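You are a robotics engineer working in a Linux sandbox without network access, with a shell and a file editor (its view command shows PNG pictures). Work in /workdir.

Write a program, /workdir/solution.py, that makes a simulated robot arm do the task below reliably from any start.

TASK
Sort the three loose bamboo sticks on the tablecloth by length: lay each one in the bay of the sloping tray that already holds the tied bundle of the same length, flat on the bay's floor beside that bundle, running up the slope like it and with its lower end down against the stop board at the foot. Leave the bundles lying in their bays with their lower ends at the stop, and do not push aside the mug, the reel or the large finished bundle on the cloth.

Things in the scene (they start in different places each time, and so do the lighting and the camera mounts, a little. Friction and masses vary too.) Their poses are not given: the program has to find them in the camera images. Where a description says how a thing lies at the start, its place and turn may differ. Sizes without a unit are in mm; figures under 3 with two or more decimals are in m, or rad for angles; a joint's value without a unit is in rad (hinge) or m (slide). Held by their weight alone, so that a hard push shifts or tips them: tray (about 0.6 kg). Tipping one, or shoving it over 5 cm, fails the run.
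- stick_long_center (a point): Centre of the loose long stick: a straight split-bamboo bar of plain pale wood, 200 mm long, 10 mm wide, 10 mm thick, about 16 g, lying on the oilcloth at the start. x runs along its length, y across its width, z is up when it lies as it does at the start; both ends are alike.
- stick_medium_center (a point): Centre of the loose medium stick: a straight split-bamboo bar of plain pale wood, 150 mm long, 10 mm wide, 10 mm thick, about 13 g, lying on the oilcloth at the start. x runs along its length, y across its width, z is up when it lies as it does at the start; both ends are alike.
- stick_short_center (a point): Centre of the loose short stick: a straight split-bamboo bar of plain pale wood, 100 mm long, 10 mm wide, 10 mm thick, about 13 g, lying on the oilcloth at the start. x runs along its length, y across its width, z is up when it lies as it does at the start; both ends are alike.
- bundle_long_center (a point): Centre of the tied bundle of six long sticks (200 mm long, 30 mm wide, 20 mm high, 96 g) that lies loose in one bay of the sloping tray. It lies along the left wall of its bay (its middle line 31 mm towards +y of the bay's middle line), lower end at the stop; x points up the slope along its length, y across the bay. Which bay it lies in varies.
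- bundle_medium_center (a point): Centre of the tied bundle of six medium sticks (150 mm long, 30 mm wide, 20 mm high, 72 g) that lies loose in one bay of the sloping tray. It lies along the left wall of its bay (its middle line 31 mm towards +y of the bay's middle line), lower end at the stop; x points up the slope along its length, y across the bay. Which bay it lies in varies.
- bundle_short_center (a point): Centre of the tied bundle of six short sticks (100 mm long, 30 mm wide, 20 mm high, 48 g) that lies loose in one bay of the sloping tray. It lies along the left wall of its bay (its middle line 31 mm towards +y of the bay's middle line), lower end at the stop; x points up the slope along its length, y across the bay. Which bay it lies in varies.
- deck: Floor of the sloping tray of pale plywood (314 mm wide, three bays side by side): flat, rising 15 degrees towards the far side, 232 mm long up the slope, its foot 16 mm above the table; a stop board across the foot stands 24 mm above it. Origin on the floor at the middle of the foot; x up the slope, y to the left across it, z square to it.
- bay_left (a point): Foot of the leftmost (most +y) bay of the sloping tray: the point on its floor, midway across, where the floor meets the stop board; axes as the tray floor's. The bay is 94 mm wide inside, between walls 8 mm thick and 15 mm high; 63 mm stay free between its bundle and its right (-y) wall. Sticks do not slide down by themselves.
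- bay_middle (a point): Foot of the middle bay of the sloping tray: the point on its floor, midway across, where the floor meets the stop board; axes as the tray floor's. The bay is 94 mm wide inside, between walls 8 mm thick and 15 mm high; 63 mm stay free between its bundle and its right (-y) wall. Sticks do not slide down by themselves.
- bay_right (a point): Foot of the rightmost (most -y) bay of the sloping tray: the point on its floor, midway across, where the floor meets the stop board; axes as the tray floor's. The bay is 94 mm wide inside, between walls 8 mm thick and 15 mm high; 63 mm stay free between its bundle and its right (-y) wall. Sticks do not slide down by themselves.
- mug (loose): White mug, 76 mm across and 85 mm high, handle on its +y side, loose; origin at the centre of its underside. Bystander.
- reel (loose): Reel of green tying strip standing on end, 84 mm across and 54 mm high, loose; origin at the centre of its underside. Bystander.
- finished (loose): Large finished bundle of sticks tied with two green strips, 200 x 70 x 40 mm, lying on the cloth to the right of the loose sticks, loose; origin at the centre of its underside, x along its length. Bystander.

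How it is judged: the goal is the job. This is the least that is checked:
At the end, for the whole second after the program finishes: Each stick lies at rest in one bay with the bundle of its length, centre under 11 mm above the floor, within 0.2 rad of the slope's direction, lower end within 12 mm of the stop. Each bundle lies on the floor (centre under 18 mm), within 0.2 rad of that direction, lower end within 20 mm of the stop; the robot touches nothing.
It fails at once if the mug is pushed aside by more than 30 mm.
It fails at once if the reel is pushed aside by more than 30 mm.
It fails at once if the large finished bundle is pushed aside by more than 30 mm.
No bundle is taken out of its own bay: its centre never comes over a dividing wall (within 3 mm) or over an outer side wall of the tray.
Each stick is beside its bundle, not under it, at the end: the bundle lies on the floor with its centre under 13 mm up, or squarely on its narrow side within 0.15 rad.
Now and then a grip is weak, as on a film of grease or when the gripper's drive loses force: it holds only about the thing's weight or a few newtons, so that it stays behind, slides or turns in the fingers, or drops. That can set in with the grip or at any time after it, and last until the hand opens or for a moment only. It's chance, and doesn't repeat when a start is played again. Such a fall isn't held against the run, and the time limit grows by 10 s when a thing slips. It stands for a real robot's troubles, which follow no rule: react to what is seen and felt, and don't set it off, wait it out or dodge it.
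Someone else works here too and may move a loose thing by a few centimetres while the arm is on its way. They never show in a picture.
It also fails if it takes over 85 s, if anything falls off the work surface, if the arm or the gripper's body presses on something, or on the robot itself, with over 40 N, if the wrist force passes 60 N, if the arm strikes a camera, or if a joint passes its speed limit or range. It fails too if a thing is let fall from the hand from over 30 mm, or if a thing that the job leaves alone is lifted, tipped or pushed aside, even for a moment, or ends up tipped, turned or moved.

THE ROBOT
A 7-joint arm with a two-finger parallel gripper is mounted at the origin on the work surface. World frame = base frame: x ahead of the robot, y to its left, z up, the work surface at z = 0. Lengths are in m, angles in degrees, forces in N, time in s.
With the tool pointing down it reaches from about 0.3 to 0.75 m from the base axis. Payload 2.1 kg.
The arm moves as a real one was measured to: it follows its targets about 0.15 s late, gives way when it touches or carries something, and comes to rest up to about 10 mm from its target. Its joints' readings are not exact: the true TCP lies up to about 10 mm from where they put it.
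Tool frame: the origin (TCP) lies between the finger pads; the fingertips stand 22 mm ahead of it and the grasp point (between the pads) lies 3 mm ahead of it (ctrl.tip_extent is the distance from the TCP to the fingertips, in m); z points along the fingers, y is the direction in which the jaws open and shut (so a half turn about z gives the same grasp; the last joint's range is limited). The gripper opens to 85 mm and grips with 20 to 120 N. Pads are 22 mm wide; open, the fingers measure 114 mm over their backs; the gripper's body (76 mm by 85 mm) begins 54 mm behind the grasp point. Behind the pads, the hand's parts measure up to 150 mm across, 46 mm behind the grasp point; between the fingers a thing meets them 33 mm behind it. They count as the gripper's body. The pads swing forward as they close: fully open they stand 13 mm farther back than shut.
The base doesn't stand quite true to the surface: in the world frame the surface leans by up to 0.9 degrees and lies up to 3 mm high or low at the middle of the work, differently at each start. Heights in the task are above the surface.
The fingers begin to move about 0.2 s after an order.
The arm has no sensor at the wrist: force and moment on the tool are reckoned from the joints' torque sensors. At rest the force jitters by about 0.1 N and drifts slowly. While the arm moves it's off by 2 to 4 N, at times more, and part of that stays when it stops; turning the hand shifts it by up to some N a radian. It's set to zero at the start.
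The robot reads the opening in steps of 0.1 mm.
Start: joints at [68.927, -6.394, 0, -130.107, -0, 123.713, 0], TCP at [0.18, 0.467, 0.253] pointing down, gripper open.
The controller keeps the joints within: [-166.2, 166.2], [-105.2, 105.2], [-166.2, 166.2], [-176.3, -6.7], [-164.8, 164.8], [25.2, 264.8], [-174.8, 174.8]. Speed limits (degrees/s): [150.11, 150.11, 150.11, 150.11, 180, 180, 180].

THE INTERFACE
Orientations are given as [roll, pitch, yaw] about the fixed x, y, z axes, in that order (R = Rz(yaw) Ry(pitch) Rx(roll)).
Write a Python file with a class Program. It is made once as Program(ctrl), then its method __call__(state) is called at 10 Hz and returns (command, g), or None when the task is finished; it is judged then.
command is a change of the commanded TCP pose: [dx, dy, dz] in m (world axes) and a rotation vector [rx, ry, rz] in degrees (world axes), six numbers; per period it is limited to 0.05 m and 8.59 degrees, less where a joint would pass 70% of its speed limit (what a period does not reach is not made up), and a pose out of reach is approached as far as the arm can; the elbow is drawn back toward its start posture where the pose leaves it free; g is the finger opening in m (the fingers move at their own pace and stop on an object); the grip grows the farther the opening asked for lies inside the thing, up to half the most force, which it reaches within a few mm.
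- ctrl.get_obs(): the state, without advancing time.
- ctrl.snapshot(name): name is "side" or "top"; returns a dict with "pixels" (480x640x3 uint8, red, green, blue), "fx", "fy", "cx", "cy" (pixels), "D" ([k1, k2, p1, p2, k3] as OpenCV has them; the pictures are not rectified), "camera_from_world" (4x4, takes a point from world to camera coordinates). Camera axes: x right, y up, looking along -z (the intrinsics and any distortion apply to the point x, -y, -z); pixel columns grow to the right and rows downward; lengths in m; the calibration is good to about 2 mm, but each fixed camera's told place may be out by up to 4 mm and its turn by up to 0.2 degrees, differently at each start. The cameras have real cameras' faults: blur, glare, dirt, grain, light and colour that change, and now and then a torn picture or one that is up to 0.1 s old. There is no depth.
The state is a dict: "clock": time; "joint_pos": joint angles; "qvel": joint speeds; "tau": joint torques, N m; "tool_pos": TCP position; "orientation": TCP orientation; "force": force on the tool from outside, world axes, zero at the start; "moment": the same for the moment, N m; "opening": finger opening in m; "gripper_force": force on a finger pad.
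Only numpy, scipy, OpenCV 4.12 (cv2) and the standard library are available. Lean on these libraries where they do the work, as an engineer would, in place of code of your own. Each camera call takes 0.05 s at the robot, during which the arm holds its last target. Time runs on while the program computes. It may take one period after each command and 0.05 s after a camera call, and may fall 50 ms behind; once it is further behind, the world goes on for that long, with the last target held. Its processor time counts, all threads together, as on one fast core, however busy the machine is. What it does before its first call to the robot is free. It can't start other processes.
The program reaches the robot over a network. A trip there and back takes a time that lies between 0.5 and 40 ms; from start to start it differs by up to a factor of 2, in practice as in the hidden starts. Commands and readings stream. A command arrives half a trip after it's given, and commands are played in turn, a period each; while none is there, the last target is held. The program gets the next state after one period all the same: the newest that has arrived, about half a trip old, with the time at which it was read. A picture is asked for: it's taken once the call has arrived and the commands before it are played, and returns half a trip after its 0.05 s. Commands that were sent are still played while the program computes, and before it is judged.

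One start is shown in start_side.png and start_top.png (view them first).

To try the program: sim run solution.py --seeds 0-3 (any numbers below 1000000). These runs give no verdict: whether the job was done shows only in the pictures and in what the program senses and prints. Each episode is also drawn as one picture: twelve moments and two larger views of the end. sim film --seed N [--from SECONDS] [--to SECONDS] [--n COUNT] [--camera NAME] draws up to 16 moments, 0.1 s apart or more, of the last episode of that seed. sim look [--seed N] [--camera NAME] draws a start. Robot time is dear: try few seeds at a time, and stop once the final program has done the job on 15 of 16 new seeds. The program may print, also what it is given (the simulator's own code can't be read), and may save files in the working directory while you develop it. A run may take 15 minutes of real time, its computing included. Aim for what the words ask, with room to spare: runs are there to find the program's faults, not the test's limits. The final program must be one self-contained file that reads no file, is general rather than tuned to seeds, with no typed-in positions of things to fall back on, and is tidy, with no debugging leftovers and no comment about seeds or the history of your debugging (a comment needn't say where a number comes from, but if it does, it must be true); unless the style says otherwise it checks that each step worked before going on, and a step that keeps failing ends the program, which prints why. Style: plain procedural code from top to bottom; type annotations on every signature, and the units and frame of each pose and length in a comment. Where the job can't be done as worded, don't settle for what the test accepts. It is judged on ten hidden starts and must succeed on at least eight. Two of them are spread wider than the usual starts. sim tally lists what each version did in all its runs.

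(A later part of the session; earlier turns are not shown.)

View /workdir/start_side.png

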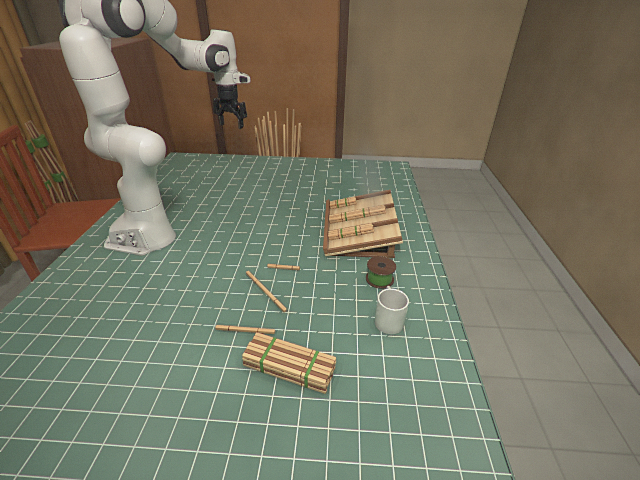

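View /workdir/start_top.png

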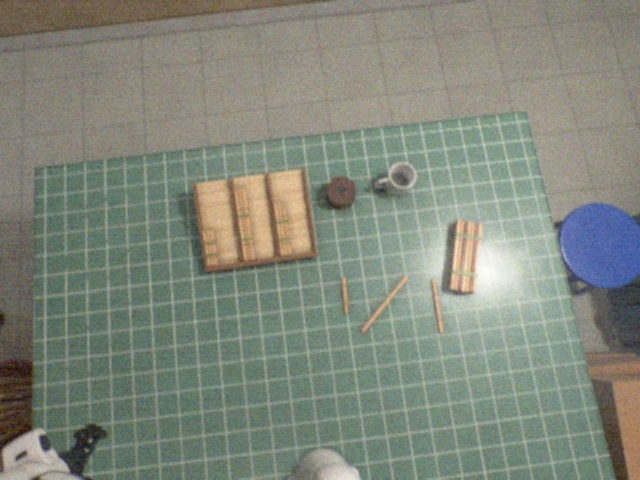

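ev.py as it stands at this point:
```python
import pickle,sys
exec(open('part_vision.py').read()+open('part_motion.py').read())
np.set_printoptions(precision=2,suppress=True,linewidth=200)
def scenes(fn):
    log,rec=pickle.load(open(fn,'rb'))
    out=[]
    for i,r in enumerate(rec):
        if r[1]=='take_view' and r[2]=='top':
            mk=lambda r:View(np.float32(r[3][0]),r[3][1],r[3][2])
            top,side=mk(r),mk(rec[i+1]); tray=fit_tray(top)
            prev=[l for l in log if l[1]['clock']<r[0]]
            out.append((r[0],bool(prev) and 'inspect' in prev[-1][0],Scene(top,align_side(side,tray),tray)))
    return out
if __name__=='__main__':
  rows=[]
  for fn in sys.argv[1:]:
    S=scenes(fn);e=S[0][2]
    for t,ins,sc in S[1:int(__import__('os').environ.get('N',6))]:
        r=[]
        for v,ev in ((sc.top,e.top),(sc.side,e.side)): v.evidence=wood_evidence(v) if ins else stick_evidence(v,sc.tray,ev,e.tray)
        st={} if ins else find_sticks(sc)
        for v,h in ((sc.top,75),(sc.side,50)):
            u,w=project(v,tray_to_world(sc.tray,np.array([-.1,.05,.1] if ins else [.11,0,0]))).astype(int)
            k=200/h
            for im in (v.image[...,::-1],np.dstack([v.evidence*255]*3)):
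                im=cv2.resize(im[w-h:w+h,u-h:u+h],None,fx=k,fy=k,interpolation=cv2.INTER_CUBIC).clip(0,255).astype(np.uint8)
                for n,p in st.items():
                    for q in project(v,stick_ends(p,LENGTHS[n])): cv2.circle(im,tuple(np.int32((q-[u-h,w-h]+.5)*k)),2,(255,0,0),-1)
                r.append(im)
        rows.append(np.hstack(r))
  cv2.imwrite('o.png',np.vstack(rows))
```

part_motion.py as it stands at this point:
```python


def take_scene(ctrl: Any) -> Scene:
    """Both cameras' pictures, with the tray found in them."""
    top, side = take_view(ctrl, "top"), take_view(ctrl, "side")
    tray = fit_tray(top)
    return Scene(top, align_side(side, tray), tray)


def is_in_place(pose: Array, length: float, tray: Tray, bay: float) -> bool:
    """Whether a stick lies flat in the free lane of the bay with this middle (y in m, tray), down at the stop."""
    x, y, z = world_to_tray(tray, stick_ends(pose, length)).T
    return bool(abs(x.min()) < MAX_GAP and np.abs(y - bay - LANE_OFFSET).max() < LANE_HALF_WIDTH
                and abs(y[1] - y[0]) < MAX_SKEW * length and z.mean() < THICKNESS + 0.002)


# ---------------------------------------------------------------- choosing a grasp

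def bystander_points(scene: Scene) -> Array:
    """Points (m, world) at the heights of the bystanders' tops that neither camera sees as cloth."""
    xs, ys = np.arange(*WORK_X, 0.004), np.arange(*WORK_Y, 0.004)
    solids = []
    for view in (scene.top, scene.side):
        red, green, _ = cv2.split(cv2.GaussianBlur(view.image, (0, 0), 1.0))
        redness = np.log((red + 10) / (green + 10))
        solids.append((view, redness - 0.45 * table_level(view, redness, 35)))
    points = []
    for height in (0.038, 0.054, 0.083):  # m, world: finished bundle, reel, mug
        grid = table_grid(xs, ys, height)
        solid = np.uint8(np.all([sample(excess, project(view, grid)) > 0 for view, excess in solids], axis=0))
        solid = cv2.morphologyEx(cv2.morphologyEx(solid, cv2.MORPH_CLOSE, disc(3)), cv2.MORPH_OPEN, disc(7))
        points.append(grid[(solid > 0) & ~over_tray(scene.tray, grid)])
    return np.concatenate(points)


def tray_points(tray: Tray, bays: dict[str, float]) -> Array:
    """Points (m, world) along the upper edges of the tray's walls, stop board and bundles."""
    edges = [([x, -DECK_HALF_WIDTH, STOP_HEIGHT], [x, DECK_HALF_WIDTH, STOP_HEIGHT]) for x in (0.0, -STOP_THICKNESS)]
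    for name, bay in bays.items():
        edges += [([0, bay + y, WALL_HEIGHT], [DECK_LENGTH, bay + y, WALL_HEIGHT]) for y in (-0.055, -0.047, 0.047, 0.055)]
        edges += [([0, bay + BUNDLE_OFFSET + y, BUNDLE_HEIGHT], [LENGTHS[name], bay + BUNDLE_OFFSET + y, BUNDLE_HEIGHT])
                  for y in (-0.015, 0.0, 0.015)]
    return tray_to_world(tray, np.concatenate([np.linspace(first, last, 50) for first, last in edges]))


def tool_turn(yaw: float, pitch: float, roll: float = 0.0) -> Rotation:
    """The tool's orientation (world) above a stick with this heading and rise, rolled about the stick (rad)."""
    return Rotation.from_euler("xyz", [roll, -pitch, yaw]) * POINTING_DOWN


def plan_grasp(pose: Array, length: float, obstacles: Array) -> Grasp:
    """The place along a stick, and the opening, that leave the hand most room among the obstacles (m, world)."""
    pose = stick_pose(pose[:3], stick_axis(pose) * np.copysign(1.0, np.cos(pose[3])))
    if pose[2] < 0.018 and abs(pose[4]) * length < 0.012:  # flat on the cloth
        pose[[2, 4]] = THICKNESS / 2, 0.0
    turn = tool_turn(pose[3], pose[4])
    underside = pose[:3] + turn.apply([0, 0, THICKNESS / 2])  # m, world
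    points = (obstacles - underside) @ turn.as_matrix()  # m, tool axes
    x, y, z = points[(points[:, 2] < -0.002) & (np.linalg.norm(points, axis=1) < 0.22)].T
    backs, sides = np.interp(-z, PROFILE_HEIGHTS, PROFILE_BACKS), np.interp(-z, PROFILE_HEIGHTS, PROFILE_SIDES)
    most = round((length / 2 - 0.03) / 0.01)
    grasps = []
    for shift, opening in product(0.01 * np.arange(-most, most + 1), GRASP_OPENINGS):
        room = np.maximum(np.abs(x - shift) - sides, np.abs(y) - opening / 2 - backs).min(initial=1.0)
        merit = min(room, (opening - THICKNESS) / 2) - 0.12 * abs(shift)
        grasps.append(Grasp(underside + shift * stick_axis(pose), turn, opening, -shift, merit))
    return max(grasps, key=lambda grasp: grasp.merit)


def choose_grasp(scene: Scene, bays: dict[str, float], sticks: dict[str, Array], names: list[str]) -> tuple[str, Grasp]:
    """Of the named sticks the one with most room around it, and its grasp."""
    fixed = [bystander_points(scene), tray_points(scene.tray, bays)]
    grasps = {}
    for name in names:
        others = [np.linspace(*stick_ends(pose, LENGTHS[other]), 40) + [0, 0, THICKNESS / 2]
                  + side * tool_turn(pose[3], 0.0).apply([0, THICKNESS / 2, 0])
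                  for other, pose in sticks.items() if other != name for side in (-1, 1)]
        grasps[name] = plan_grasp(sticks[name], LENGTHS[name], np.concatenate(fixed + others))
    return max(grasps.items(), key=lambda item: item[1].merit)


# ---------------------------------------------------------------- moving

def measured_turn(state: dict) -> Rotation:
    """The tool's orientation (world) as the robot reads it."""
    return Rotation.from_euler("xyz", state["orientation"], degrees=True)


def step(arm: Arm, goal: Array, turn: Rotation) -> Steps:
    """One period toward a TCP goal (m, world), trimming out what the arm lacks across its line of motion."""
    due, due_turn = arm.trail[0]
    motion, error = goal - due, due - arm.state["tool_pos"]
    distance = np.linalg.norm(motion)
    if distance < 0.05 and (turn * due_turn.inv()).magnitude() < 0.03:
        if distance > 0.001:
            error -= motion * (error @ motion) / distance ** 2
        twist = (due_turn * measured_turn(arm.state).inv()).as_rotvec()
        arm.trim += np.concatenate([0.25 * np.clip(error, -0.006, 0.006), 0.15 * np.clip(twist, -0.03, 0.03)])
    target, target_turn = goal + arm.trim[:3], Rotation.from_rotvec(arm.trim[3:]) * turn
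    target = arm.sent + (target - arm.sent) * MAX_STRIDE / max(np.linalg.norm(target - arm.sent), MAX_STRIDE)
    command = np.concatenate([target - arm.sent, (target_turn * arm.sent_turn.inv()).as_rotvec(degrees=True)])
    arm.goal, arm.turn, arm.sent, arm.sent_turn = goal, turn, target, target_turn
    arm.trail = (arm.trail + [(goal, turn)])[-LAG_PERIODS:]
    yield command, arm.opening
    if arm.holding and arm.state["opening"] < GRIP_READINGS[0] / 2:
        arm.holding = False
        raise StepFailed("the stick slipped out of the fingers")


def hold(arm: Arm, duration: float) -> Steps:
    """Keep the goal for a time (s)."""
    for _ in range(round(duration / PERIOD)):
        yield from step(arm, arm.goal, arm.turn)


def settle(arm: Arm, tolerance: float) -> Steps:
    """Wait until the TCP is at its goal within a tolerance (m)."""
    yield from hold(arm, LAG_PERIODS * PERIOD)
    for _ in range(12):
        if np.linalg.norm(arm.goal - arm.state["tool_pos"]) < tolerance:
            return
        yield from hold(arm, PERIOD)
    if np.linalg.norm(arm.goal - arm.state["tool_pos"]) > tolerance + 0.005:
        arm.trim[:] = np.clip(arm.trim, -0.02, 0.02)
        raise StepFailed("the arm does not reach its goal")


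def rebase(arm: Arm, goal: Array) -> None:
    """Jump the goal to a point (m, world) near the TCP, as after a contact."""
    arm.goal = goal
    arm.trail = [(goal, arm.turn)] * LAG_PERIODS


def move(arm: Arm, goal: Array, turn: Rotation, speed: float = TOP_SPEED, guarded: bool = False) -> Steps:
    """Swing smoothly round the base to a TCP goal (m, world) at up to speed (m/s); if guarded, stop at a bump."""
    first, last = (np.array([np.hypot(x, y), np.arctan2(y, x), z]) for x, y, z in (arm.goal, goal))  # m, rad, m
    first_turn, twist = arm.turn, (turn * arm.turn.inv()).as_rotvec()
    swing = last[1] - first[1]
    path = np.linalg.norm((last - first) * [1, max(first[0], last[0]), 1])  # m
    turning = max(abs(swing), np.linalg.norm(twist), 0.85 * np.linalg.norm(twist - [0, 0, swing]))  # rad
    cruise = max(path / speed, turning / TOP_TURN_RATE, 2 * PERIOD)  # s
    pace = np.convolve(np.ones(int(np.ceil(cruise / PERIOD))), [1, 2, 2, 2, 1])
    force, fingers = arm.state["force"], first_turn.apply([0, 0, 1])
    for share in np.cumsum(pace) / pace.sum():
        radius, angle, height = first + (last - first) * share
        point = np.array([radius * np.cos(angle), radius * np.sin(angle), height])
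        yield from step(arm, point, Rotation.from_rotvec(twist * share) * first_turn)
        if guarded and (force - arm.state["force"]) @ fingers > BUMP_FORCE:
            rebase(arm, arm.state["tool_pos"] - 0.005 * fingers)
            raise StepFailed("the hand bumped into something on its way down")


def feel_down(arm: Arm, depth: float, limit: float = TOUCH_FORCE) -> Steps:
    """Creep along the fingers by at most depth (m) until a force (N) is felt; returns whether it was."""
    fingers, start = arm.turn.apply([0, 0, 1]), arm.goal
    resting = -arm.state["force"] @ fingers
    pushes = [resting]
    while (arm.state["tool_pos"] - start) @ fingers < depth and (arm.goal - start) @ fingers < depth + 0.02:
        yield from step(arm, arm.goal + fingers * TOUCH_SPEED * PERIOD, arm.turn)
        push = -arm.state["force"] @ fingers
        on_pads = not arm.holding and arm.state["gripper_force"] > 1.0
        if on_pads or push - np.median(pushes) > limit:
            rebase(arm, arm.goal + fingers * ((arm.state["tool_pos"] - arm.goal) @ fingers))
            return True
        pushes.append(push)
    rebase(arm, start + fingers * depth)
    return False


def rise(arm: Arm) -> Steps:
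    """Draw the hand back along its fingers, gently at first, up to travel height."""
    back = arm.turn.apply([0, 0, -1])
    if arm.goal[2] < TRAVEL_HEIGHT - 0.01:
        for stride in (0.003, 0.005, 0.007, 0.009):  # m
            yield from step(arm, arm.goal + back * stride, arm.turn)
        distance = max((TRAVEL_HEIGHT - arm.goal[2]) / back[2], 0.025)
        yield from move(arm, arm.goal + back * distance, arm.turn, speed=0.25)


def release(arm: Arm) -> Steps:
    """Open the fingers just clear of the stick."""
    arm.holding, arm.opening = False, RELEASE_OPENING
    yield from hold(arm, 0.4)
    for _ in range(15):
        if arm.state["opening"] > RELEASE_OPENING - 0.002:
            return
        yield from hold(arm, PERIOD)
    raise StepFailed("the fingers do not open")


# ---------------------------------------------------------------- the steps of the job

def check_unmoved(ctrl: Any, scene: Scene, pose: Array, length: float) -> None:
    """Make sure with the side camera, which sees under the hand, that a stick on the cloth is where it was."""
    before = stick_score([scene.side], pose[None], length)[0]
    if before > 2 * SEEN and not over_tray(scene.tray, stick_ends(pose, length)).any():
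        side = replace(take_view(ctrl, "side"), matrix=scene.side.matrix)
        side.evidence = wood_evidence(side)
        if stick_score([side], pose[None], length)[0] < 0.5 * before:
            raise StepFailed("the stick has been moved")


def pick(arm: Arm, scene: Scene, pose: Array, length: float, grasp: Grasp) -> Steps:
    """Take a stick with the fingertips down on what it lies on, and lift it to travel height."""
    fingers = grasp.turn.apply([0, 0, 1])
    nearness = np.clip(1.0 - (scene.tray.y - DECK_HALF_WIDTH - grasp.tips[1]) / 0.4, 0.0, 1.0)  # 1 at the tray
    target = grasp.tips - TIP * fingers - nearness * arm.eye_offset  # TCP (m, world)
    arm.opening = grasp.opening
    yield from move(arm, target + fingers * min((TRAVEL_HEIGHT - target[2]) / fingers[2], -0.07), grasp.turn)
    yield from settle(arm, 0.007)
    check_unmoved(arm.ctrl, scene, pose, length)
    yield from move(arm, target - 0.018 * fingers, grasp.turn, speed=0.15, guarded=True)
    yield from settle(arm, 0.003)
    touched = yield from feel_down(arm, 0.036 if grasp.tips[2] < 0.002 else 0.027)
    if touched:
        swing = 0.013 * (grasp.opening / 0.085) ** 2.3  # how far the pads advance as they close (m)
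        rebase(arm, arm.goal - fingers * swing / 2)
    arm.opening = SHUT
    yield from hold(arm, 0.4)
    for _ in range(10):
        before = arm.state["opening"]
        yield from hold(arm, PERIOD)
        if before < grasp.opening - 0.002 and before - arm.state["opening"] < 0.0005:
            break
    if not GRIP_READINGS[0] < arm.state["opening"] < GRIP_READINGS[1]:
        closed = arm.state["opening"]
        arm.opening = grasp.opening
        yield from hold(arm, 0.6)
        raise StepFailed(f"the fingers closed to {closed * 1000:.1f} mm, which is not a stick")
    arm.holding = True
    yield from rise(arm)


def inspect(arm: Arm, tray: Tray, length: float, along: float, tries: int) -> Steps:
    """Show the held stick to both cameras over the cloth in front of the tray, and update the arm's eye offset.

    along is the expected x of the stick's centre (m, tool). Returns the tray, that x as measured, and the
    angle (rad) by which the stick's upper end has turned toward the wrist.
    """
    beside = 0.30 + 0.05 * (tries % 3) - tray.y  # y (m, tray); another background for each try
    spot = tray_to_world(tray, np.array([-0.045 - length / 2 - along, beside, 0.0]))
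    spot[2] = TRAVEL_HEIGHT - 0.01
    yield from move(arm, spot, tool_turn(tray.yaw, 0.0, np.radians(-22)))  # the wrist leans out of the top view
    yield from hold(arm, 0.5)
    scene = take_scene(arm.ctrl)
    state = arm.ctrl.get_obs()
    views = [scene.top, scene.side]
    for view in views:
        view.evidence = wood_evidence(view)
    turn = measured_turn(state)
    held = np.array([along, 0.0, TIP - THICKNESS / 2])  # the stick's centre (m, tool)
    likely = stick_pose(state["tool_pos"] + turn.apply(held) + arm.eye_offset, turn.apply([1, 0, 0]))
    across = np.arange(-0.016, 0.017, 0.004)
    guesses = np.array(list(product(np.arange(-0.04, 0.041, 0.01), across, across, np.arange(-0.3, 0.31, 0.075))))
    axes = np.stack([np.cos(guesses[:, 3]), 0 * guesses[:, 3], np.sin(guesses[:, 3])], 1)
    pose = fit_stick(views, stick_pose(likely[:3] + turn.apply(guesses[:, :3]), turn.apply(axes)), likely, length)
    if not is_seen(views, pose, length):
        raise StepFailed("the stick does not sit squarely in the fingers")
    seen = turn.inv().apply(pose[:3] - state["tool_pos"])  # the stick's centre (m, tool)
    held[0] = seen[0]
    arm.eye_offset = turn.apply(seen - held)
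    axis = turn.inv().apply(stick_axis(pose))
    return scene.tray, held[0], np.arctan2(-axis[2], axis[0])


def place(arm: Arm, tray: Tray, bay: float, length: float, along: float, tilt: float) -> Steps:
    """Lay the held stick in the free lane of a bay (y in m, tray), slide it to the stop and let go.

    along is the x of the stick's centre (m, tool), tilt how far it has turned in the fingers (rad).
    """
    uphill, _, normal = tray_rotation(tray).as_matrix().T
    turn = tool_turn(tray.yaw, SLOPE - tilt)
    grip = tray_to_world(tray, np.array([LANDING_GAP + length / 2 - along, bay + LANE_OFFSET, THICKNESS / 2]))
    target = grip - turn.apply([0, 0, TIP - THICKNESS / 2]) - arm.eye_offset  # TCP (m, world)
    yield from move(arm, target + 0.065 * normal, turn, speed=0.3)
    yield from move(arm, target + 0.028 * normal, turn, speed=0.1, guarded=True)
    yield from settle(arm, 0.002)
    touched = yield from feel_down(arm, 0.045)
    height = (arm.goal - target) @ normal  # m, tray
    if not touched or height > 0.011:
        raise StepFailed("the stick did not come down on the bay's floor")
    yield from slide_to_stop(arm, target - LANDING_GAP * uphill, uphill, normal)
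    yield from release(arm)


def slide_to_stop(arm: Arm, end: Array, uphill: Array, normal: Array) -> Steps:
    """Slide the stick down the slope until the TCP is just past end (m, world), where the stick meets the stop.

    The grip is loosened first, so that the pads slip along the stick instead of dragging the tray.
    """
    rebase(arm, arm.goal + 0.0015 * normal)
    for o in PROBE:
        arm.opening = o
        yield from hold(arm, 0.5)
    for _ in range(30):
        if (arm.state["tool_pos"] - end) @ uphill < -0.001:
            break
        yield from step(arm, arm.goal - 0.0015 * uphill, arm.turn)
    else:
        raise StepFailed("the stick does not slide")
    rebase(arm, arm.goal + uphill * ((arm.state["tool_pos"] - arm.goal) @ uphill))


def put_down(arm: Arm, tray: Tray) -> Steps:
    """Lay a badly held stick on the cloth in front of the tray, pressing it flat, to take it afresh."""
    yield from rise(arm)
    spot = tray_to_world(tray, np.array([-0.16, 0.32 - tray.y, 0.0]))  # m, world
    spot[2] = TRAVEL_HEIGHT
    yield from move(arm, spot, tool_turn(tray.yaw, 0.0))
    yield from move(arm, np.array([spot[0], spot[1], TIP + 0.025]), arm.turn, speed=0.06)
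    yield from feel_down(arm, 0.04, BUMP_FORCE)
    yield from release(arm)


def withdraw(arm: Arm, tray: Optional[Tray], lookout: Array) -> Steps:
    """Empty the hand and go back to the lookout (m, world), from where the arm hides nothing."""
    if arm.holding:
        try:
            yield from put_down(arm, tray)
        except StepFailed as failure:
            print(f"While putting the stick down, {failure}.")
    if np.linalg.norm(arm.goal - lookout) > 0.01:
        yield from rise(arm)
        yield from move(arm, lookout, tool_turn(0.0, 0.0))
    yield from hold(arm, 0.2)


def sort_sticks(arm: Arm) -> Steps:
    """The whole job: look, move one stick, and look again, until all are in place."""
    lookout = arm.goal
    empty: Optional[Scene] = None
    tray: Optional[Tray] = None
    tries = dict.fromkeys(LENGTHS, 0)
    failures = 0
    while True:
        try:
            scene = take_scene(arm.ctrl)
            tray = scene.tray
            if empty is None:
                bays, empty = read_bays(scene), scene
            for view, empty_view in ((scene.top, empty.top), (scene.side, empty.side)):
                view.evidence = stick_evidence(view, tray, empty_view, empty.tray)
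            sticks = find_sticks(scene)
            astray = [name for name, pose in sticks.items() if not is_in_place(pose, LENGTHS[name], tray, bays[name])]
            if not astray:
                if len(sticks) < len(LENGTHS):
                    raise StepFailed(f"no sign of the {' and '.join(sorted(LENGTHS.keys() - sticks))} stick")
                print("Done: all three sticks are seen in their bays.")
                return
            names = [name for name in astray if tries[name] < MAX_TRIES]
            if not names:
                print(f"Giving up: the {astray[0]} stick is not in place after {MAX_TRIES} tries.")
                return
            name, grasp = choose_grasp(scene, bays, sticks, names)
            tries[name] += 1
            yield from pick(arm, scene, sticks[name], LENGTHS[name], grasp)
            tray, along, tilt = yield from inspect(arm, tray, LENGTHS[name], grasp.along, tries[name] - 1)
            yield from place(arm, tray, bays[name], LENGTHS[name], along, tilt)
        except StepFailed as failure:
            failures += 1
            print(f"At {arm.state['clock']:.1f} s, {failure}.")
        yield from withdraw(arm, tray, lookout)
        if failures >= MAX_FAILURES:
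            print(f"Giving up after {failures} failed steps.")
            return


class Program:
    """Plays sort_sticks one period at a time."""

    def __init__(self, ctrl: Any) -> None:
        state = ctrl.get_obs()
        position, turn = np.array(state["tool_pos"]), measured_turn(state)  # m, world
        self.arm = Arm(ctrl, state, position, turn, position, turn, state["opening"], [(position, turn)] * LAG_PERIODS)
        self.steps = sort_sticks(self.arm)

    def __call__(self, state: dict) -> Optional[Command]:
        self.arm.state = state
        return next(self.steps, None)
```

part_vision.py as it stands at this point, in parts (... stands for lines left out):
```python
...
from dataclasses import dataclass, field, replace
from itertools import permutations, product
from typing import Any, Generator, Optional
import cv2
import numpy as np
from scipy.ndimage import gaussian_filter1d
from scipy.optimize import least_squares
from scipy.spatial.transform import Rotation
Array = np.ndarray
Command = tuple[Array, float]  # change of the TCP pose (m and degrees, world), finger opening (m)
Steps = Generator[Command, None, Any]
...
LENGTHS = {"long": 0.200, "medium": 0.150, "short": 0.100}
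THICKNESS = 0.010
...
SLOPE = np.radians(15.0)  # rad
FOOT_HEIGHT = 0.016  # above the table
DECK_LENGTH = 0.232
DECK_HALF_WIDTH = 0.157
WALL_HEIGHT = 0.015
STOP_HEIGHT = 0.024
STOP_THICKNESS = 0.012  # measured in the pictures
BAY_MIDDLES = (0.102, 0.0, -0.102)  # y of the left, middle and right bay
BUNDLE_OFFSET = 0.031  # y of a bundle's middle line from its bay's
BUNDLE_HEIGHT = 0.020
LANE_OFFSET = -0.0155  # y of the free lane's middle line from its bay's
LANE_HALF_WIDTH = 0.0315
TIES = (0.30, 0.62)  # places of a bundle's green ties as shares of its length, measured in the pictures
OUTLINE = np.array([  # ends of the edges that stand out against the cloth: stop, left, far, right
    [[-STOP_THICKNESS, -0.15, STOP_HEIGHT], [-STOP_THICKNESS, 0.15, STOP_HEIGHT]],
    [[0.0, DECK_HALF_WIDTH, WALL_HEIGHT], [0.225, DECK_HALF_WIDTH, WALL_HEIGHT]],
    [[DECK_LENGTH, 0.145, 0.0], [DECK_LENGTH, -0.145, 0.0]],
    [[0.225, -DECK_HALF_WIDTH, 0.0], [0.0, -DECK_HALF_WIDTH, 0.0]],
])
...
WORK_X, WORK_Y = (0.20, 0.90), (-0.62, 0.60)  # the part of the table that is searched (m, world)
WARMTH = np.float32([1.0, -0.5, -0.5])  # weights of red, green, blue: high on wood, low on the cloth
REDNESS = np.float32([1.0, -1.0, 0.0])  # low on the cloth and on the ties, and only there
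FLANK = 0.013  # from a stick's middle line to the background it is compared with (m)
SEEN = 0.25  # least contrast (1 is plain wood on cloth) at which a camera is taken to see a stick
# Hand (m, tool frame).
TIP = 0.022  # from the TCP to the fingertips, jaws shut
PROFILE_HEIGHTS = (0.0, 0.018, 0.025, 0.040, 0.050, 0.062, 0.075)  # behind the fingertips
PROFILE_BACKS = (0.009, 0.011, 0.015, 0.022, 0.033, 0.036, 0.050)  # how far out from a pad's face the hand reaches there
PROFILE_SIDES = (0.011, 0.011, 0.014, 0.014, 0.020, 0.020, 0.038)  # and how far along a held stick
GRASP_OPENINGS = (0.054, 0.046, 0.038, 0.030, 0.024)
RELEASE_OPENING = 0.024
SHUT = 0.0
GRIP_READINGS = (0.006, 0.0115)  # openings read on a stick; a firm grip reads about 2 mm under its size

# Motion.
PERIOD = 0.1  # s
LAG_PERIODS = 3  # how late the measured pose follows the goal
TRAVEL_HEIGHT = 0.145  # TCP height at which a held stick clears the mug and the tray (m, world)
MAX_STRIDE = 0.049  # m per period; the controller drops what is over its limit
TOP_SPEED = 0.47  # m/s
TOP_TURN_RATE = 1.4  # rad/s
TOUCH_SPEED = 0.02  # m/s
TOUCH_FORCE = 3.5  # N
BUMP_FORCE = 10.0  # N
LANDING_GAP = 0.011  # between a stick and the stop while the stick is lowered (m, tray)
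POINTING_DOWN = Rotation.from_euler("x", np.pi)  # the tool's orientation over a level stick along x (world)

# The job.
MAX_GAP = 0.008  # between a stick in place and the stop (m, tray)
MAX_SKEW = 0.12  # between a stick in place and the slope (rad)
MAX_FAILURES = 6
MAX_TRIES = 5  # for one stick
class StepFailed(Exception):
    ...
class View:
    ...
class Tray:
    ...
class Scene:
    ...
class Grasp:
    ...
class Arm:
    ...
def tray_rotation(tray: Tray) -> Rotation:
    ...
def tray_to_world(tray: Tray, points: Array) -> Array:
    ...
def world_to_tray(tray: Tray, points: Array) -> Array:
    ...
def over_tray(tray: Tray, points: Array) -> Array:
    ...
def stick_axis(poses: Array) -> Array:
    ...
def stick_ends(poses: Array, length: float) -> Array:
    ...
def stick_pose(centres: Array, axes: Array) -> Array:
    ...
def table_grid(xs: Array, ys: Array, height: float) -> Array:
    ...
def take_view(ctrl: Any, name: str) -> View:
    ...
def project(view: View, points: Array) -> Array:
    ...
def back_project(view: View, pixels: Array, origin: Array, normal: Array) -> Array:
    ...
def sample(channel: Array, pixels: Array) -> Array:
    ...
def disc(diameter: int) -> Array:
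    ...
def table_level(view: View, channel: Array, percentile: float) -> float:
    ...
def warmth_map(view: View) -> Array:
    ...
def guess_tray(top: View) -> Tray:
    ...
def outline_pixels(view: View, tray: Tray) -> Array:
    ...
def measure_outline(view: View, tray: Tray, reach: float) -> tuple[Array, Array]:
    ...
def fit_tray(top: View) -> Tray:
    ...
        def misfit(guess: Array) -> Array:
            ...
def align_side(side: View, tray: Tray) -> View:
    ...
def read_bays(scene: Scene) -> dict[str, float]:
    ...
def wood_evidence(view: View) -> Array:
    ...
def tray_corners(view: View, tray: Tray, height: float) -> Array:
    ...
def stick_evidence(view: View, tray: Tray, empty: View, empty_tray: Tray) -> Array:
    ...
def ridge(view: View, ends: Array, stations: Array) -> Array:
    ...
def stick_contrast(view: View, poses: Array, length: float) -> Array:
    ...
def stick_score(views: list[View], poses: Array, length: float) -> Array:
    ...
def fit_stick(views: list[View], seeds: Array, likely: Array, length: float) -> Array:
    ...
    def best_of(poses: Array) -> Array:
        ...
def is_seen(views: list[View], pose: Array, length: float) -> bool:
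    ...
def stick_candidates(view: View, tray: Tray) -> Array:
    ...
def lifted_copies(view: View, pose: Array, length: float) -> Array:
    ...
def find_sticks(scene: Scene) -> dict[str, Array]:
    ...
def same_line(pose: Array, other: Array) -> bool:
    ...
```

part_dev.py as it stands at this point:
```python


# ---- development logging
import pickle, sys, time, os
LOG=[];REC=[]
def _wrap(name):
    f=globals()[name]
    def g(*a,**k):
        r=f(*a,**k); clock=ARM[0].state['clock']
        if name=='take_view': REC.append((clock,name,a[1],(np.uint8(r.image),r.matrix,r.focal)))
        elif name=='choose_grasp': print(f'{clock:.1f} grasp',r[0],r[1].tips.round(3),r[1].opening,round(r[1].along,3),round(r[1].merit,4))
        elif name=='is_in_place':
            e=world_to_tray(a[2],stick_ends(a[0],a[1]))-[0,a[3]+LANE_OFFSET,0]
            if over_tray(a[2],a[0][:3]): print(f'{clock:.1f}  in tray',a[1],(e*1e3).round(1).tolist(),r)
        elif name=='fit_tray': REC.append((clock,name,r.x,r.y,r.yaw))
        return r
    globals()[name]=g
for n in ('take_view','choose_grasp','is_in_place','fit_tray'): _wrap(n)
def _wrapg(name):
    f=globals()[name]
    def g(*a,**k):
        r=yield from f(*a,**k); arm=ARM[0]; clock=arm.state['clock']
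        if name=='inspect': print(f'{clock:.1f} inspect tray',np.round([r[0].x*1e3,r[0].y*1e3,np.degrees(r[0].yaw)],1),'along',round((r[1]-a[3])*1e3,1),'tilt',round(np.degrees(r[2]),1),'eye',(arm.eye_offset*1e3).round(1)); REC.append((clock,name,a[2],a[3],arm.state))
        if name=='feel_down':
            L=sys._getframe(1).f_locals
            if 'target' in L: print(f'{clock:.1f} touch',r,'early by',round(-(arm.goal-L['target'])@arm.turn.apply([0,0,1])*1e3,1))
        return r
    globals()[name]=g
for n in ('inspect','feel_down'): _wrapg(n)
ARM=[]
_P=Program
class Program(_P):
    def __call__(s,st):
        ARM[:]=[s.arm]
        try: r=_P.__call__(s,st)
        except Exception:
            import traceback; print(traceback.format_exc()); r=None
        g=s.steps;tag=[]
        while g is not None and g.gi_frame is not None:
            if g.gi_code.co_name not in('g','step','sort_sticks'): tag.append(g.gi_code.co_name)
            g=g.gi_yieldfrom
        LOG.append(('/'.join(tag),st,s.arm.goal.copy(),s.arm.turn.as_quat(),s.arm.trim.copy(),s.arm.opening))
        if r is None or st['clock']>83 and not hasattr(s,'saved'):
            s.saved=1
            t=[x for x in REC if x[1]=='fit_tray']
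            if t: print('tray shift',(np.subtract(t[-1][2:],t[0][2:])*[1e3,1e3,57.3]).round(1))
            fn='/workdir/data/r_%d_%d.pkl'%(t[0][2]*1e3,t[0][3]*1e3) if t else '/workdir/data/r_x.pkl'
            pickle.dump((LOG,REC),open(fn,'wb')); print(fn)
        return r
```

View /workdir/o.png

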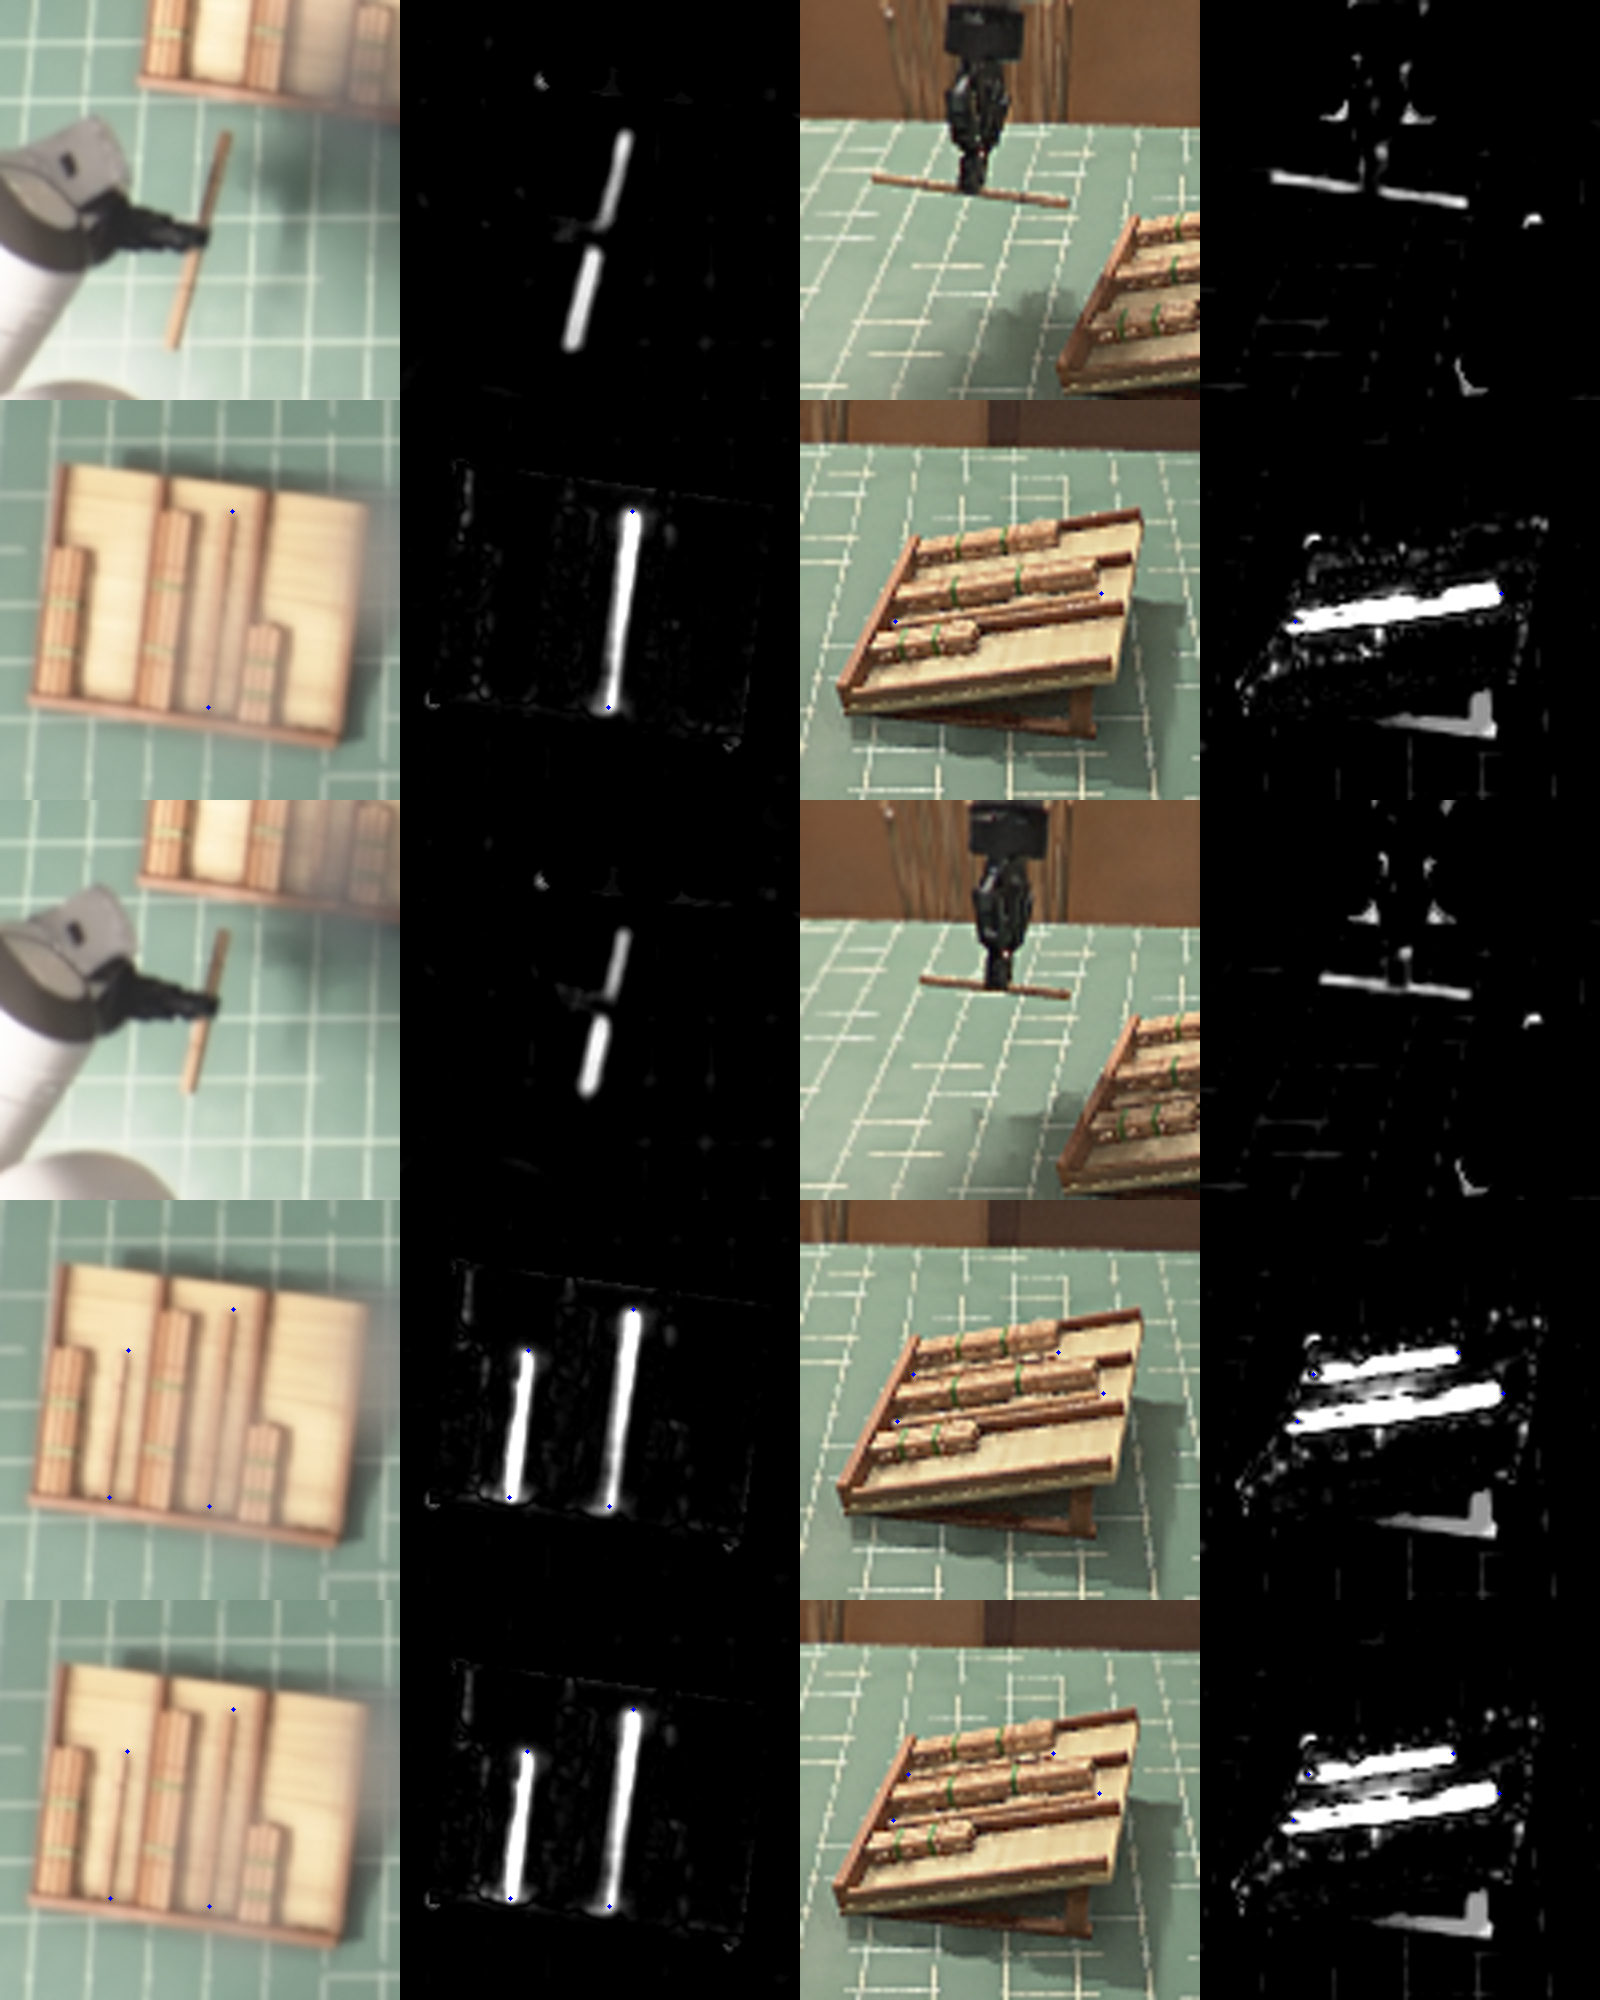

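```bash
cd /workdir; python3 - <<'E'
s=open('part_motion.py').read()
def cut(s,a,b,new): 
    i=s.index(a);j=s.index(b,i); return s[:i]+new+s[j:]
s=cut(s,'def settle(','def move(','''def settle(arm: Arm, tolerance: float) -> Steps:
    """Wait until the TCP is within a tolerance (m) of its goal, measured across the fingers."""
    yield from hold(arm, LAG_PERIODS * PERIOD)
    for _ in range(25):
        if np.linalg.norm(arm.turn.inv().apply(arm.goal - arm.state["tool_pos"])[:2]) < tolerance:
            return
        yield from hold(arm, PERIOD)
    raise StepFailed("the arm does not reach its goal")


def halt(arm: Arm, direction: Array, backoff: float) -> None:
    """End a motion along a direction (world) where the TCP is, taking the command back by backoff (m).

    The rest of the command's lead goes into the trim: the joints' friction holds it, and taking it all
    back would make the arm spring away.
    """
    lead = (arm.goal - arm.state["tool_pos"]) @ direction  # m
    arm.goal = arm.goal - lead * direction
    arm.trim[:3] += (lead - backoff) * direction
    arm.trail = [(arm.goal, arm.turn)] * LAG_PERIODS


''')
s=s.replace(", guarded: bool = False) -> Steps",") -> Steps").replace("; if guarded, stop at a bump.",".")
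s=s.replace('''    force, fingers = arm.state["force"], first_turn.apply([0, 0, 1])
''','')
s=cut(s,'        if guarded and','def rise(','''

def lower(arm: Arm, target: Array, beyond: float, limit: float = TOUCH_FORCE) -> Steps:
    """Go down along the fingers, slowing near the TCP point where contact is due (m, world), until a force (N) is felt.

    Returns how far short of that point it was felt (m), or None if nothing was felt up to beyond (m) past it.
    """
    fingers = arm.turn.apply([0, 0, 1])
    speed, pushes = 0.0, [-arm.state["force"] @ fingers]
    while True:
        remaining = (target - arm.goal) @ fingers  # m
        speed = min(speed + 0.04, np.clip(3.0 * (remaining - 0.008), TOUCH_SPEED, 0.14))
        yield from step(arm, arm.goal + fingers * speed * PERIOD, arm.turn)
        short = (target - arm.state["tool_pos"]) @ fingers
        push = -arm.state["force"] @ fingers
        felt = push - np.median(pushes[-10:]) > (limit if short < 0.025 else max(limit, BUMP_FORCE))
        touched = felt or (not arm.holding and arm.state["gripper_force"] > 0.8)
        if touched or short < -beyond or remaining < -beyond - 0.025:
            halt(arm, fingers, LAG_PERIODS * PERIOD * speed + 0.002)
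            return short if touched else None
        pushes.append(push)


''')
s=cut(s,'    yield from move(arm, target - 0.018','    arm.opening = SHUT','''    swing = PAD_SWING * (grasp.opening / FULL_OPENING) ** 2.3  # how far the pads advance as they close (m)
    short = yield from lower(arm, target + swing * fingers, 0.018 if grasp.tips[2] < 0.002 else 0.008)
    if short is not None:
        if short > 0.022:
            raise StepFailed("the hand met something above the stick")
        arm.goal = arm.goal - 0.6 * swing * fingers
''')
s=s.replace("settle(arm, 0.007)","settle(arm, 0.008)")
s=s.replace('''    yield from hold(arm, 0.5)
    scene = take_scene(arm.ctrl)
    state = arm.ctrl.get_obs()
''','''    yield from hold(arm, 0.6)
    scene = take_scene(arm.ctrl)
    position = (arm.state["tool_pos"] + arm.ctrl.get_obs()["tool_pos"]) / 2  # TCP during the pictures (m, world)
''').replace("turn = measured_turn(state)\n    held","turn = measured_turn(arm.state)\n    held").replace('stick_pose(state["tool_pos"] + turn','stick_pose(position + turn').replace('pose[:3] - state["tool_pos"]','pose[:3] - position')
s=cut(s,'    yield from move(arm, target + 0.065','    yield from slide_to_stop','''    yield from move(arm, target + 0.06 * normal, turn, speed=0.3)
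    yield from settle(arm, 0.005)
    short = yield from lower(arm, target, 0.015)
    if short is None or short > 0.011:
        raise StepFailed("the stick did not come down on the bay's floor")
''')
s=cut(s,'    rebase(arm, arm.goal + 0.0015','def put_down','''    arm.goal = arm.goal + 0.001 * normal
    arm.opening = THICKNESS - 0.0002
    yield from hold(arm, 0.5)
    arm.opening += np.clip((arm.state["gripper_force"] - LIGHT_GRIP) / GRIP_STIFFNESS, -0.0005, 0.0005)
    for _ in range(30):
        yield from step(arm, arm.goal - 0.0018 * uphill, arm.turn)
        if (arm.state["tool_pos"] - end) @ uphill < -0.002:
            halt(arm, -uphill, 0.005)
            return
    raise StepFailed("the stick does not slide down to the stop")


''')
s=cut(s,'    yield from move(arm, np.array([spot[0]','    yield from release(arm)\n\n\ndef withdraw','''    yield from lower(arm, np.array([spot[0], spot[1], TIP]), 0.015, 2 * BUMP_FORCE)
''')
s=s.replace('''    for shift, opening in product(0.01 * np.arange(-most, most + 1), GRASP_OPENINGS):
        room = np.maximum(np.abs(x - shift) - sides, np.abs(y) - opening / 2 - backs).min(initial=1.0)
        merit = min(room, (opening - THICKNESS) / 2) - 0.12 * abs(shift)
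        grasps.append(Grasp(underside + shift * stick_axis(pose), turn, opening, -shift, merit))
''','''    for along, aside, opening in product(0.01 * np.arange(-most, most + 1), (0, -0.004, 0.004, -0.008, 0.008), GRASP_OPENINGS):
        room = np.maximum(np.abs(x - along) - sides, np.abs(y - aside) - opening / 2 - backs).min(initial=1.0)
        merit = min(room, (opening - THICKNESS) / 2 - abs(aside)) - 0.12 * (abs(along) + abs(aside))
        grasps.append(Grasp(underside + axes @ [along, aside, 0], turn, opening, -along, merit))
''').replace('''    points = (obstacles - underside) @ turn.as_matrix()''','''    axes = turn.as_matrix()
    points = (obstacles - underside) @ axes''')
open('part_motion.py','w').write(s)
s=open('part_vision.py').read()
s=s.replace("SHUT = 0.0\n","SHUT = 0.0\nFULL_OPENING = 0.085\nPAD_SWING = 0.013  # how far the pads advance from fully open to shut\nLIGHT_GRIP = 1.0  # N on a pad\nGRIP_STIFFNESS = 23500.0  # N on a pad per m asked for inside a stick, as measured\n").replace("BUMP_FORCE = 10.0","BUMP_FORCE = 7.0")
open('part_vision.py','w').write(s)
s=open('part_dev.py').read()
s=s.replace("feel_down","lower").replace('''            L=sys._getframe(1).f_locals
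            if 'target' in L: print(f'{clock:.1f} touch',r,'early by',round(-(arm.goal-L['target'])@arm.turn.apply([0,0,1])*1e3,1))''','''            print(f'{clock:.1f} touch early by',r and round(r*1e3,1))''')
open('part_dev.py','w').write(s)
E
(cat part_vision.py part_motion.py part_dev.py; echo "MAX_GAP=.02") > dev.py; sim run dev.py --seeds 1-4
```

```text
seed 1: ran (58.35 s, 0.7 s of it while the program computed)
  peaks (forces smoothed over 0.04 s; joint_speed as a share of its limit): {'wrist_N': 17.12, 'joint_speed': 0.69}
  printed:
    0.0 grasp medium [ 0.426 -0.166  0.   ] 0.054 -0.0 0.022
    4.9 touch early by 6.1
    8.9 inspect tray [503.3 179.3   7.7] along -14.5 tilt -4.2 eye [-1.   7.2 -2.3]
    13.1 touch early by 2.5
    18.7 grasp long [ 0.556 -0.228  0.   ] 0.054 -0.0 0.022
    24.7 touch early by 4.9
    29.1 inspect tray [504.2 179.1   7.9] along -19.0 tilt -3.1 eye [-0.9  6.6 -1.3]
    32.9 touch early by 3.3
    38.1  in tray 0.2 [[0.9, -6.9, 15.0], [200.7, -7.2, 6.8]] True
    38.1 grasp short [ 0.593 -0.095  0.   ] 0.054 -0.0 0.022
    43.6 touch early by 4.9
    47.6 inspect tray [503.9 179.1   7.8] along -7.5 tilt -1.5 eye [-0.9  6.7 -3.3]
    51.4 touch early by 0.9
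    56.6  in tray 0.1 [[-0.4, -2.6, 8.7], [99.5, -6.9, 7.7]] True
    56.6  in tray 0.2 [[1.5, -7.7, 17.5], [201.1, -7.0, 5.3]] True
    56.6  in tray 0.15 [[-3.3, -3.8, 1.5], [146.6, -5.2, -4.0]] True
    Done: all three sticks are seen in their bays.
    tray shift [ 1.  -0.2  0.2]
    /workdir/data/r_503_179.pkl
seed 2: ran (60.29 s, 0.53 s of it while the program computed)
  peaks (forces smoothed over 0.04 s; joint_speed as a share of its limit): {'wrist_N': 15.0, 'joint_speed': 0.58}; upsets: ['stick_long was moved 19 mm at 3.8 s']
  printed:
    0.0 grasp short [ 0.444 -0.269 -0.   ] 0.054 -0.0 0.022
    5.5 touch early by 1.4
    9.8 inspect tray [585.2 161.5  -7.1] along -10.8 tilt 0.9 eye [ 0.7  6.  -9.9]
    13.3 touch early by 0.3
    18.4  in tray 0.1 [[-0.4, -11.2, 9.4], [99.5, -12.6, 13.6]] True
    18.4 grasp medium [ 0.585 -0.065  0.   ] 0.024 -0.04 -0.0155
    24.3 touch early by -4.0
    27.9 inspect tray [585.4 161.7  -7.2] along -3.2 tilt -0.4 eye [  0.9   6.6 -11.4]
    32.5 touch early by -3.9
    38.1  in tray 0.1 [[-1.3, -11.9, 10.1], [98.6, -12.4, 13.2]] True
    38.1  in tray 0.15 [[-4.2, -11.5, 4.5], [145.4, -5.8, -4.7]] True
    38.1 grasp long [ 0.57  -0.274  0.   ] 0.054 0.07 -0.0322
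    44.5 touch early by -1.0
    49.0 inspect tray [585.5 161.4  -7.2] along -6.4 tilt -0.4 eye [ 0.3  3.4 -9.9]
    53.2 touch early by -2.4
    58.5  in tray 0.1 [[-0.3, -10.1, 9.9], [99.6, -12.6, 12.8]] True
    58.5  in tray 0.15 [[-4.5, -10.2, 3.0], [145.3, -6.2, -4.1]] True
    58.5  in tray 0.2 [[-3.9, -10.1, 0.4], [196.0, -13.6, 3.4]] True
    Done: all three sticks are seen in their bays.
    tray shift [ 0.9  0.  -0. ]
    /workdir/data/r_584_161.pkl
seed 3: ran (83.29 s, 0.62 s of it while the program computed)
  peaks (forces smoothed over 0.04 s; joint_speed as a share of its limit): {'wrist_N': 20.63, 'joint_speed': 0.59}; upsets: ['stick_long was moved 25 mm at 2.4 s']
  printed:
    0.0 grasp short [ 0.572 -0.23   0.   ] 0.054 -0.0 0.022
    5.6 touch early by 2.6
    At 10.0 s, the tray's outline does not fit the picture.
    13.9 touch early by 3.7
    16.6 grasp long [ 0.507 -0.16   0.   ] 0.054 -0.0 0.022
    21.8 touch early by 1.2
    At 23.1 s, the stick slipped out of the fingers.
    26.6 grasp long [ 0.507 -0.158  0.   ] 0.054 -0.0 0.022
    32.1 touch early by 1.2
    36.4 inspect tray [438.4 270.3   1.5] along -8.0 tilt -1.1 eye [ 0.1 -2.  -2.2]
    40.6 touch early by -0.4
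    45.9  in tray 0.2 [[-0.2, -8.4, 10.1], [199.7, -11.9, 13.4]] True
    45.9 grasp medium [ 0.446 -0.379  0.   ] 0.054 -0.0 0.022
    52.2 touch early by -0.8
    57.1 inspect tray [439.2 270.    1.8] along -2.0 tilt -0.6 eye [ 0.1 -5.5  0.3]
    60.8 touch early by 1.9
    65.8  in tray 0.15 [[-1.8, -2.4, 2.8], [147.9, -8.7, 9.8]] True
    65.8  in tray 0.2 [[-1.5, -6.0, 1.1], [198.4, -10.5, 3.8]] True
    65.8 grasp short [0.279 0.312 0.   ] 0.054 -0.0 0.022
    70.2 touch early by -1.2
    73.5 inspect tray [436.9 269.3   1.7] along -5.6 tilt 1.4 eye [-0.  -1.1 -2.8]
    77.0 touch early by 0.3
    81.7  in tray 0.15 [[-1.3, -2.1, 2.6], [148.4, -8.2, 9.7]] True
    81.7  in tray 0.2 [[-2.7, -7.8, 8.0], [197.2, -12.8, 12.2]] True
    81.7  in tray 0.1 [[0.8, -9.9, 8.1], [100.8, -11.8, 9.2]] True
    Done: all three sticks are seen in their bays.
    tray shift [-1.7 -0.8  0.1]
    /workdir/data/r_438_270.pkl
seed 4: stopped at 85.00 s: out of time (85.0 s, 0.57 s of it while the program computed)
  peaks (forces smoothed over 0.04 s; joint_speed as a share of its limit): {'wrist_N': 21.95, 'joint_speed': 0.38}
  printed:
    0.0 grasp medium [ 0.488 -0.3   -0.   ] 0.054 -0.0 0.022
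    5.2 touch early by 10.5
    9.8 inspect tray [430.3 269.5  -7.5] along -7.3 tilt -2.1 eye [-0.1 -0.4 -7.4]
    14.1 touch early by -1.2
    19.5 grasp long [ 0.624 -0.23   0.   ] 0.054 -0.02 0.0196
    25.0 touch early by 8.6
    29.7 inspect tray [421.5 268.8  -9.8] along -8.4 tilt -0.9 eye [-0.2 -0.6 -7.9]
    33.8 touch early by -1.2
    38.7  in tray 0.15 [[19.4, 198.9, 10.7], [169.4, 199.8, 9.9]] False
    38.7 grasp short [ 0.522 -0.233  0.   ] 0.054 -0.0 0.022
    44.1 touch early by 8.9
    48.5 inspect tray [421.9 269.2  -9.9] along -10.0 tilt -2.0 eye [-0.2 -0.6 -8.4]
    52.2 touch early by -1.2
    57.0  in tray 0.1 [[68.3, 98.6, 5.4], [168.2, 96.8, 10.5]] False
    57.0  in tray 0.2 [[239.7, -268.9, 3.6], [216.9, -70.2, 4.0]] False
    57.0  in tray 0.15 [[196.0, 61.5, -66.1], [185.9, 210.9, -58.0]] False
    57.0 grasp short [0.548 0.335 0.05 ] 0.03 -0.0 0.0049
    61.4 touch early by -4.2
    64.5 inspect tray [422.5 269.6 -10. ] along 7.0 tilt 1.5 eye [ -0.4  -3.1 -10.1]
    67.3 touch early by 16.4
    At 67.3 s, the stick did not come down on the bay's floor.
    71.5 touch early by 9.0
    74.2  in tray 0.1 [[5.1, -8.1, 7.6], [104.3, -15.9, 17.4]] False
    74.2 grasp long [0.259 0.352 0.   ] 0.054 -0.0 0.022
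    78.0 touch early by -1.2
    81.2 inspect tray [422.4 269.4 -10. ] along -5.5 tilt -2.1 eye [-0.2 -0.6 -7.9]
    tray shift [-7.7  0.  -2.5]
    /workdir/data/r_430_269.pkl
seed 1 drawn, picture: /workdir/pics/film_17_1.png
seed 2 drawn, picture: /workdir/pics/film_17_2.png
seed 3 drawn, picture: /workdir/pics/film_17_3.png
seed 4 drawn, picture: /workdir/pics/film_17_4.png
4 run
```

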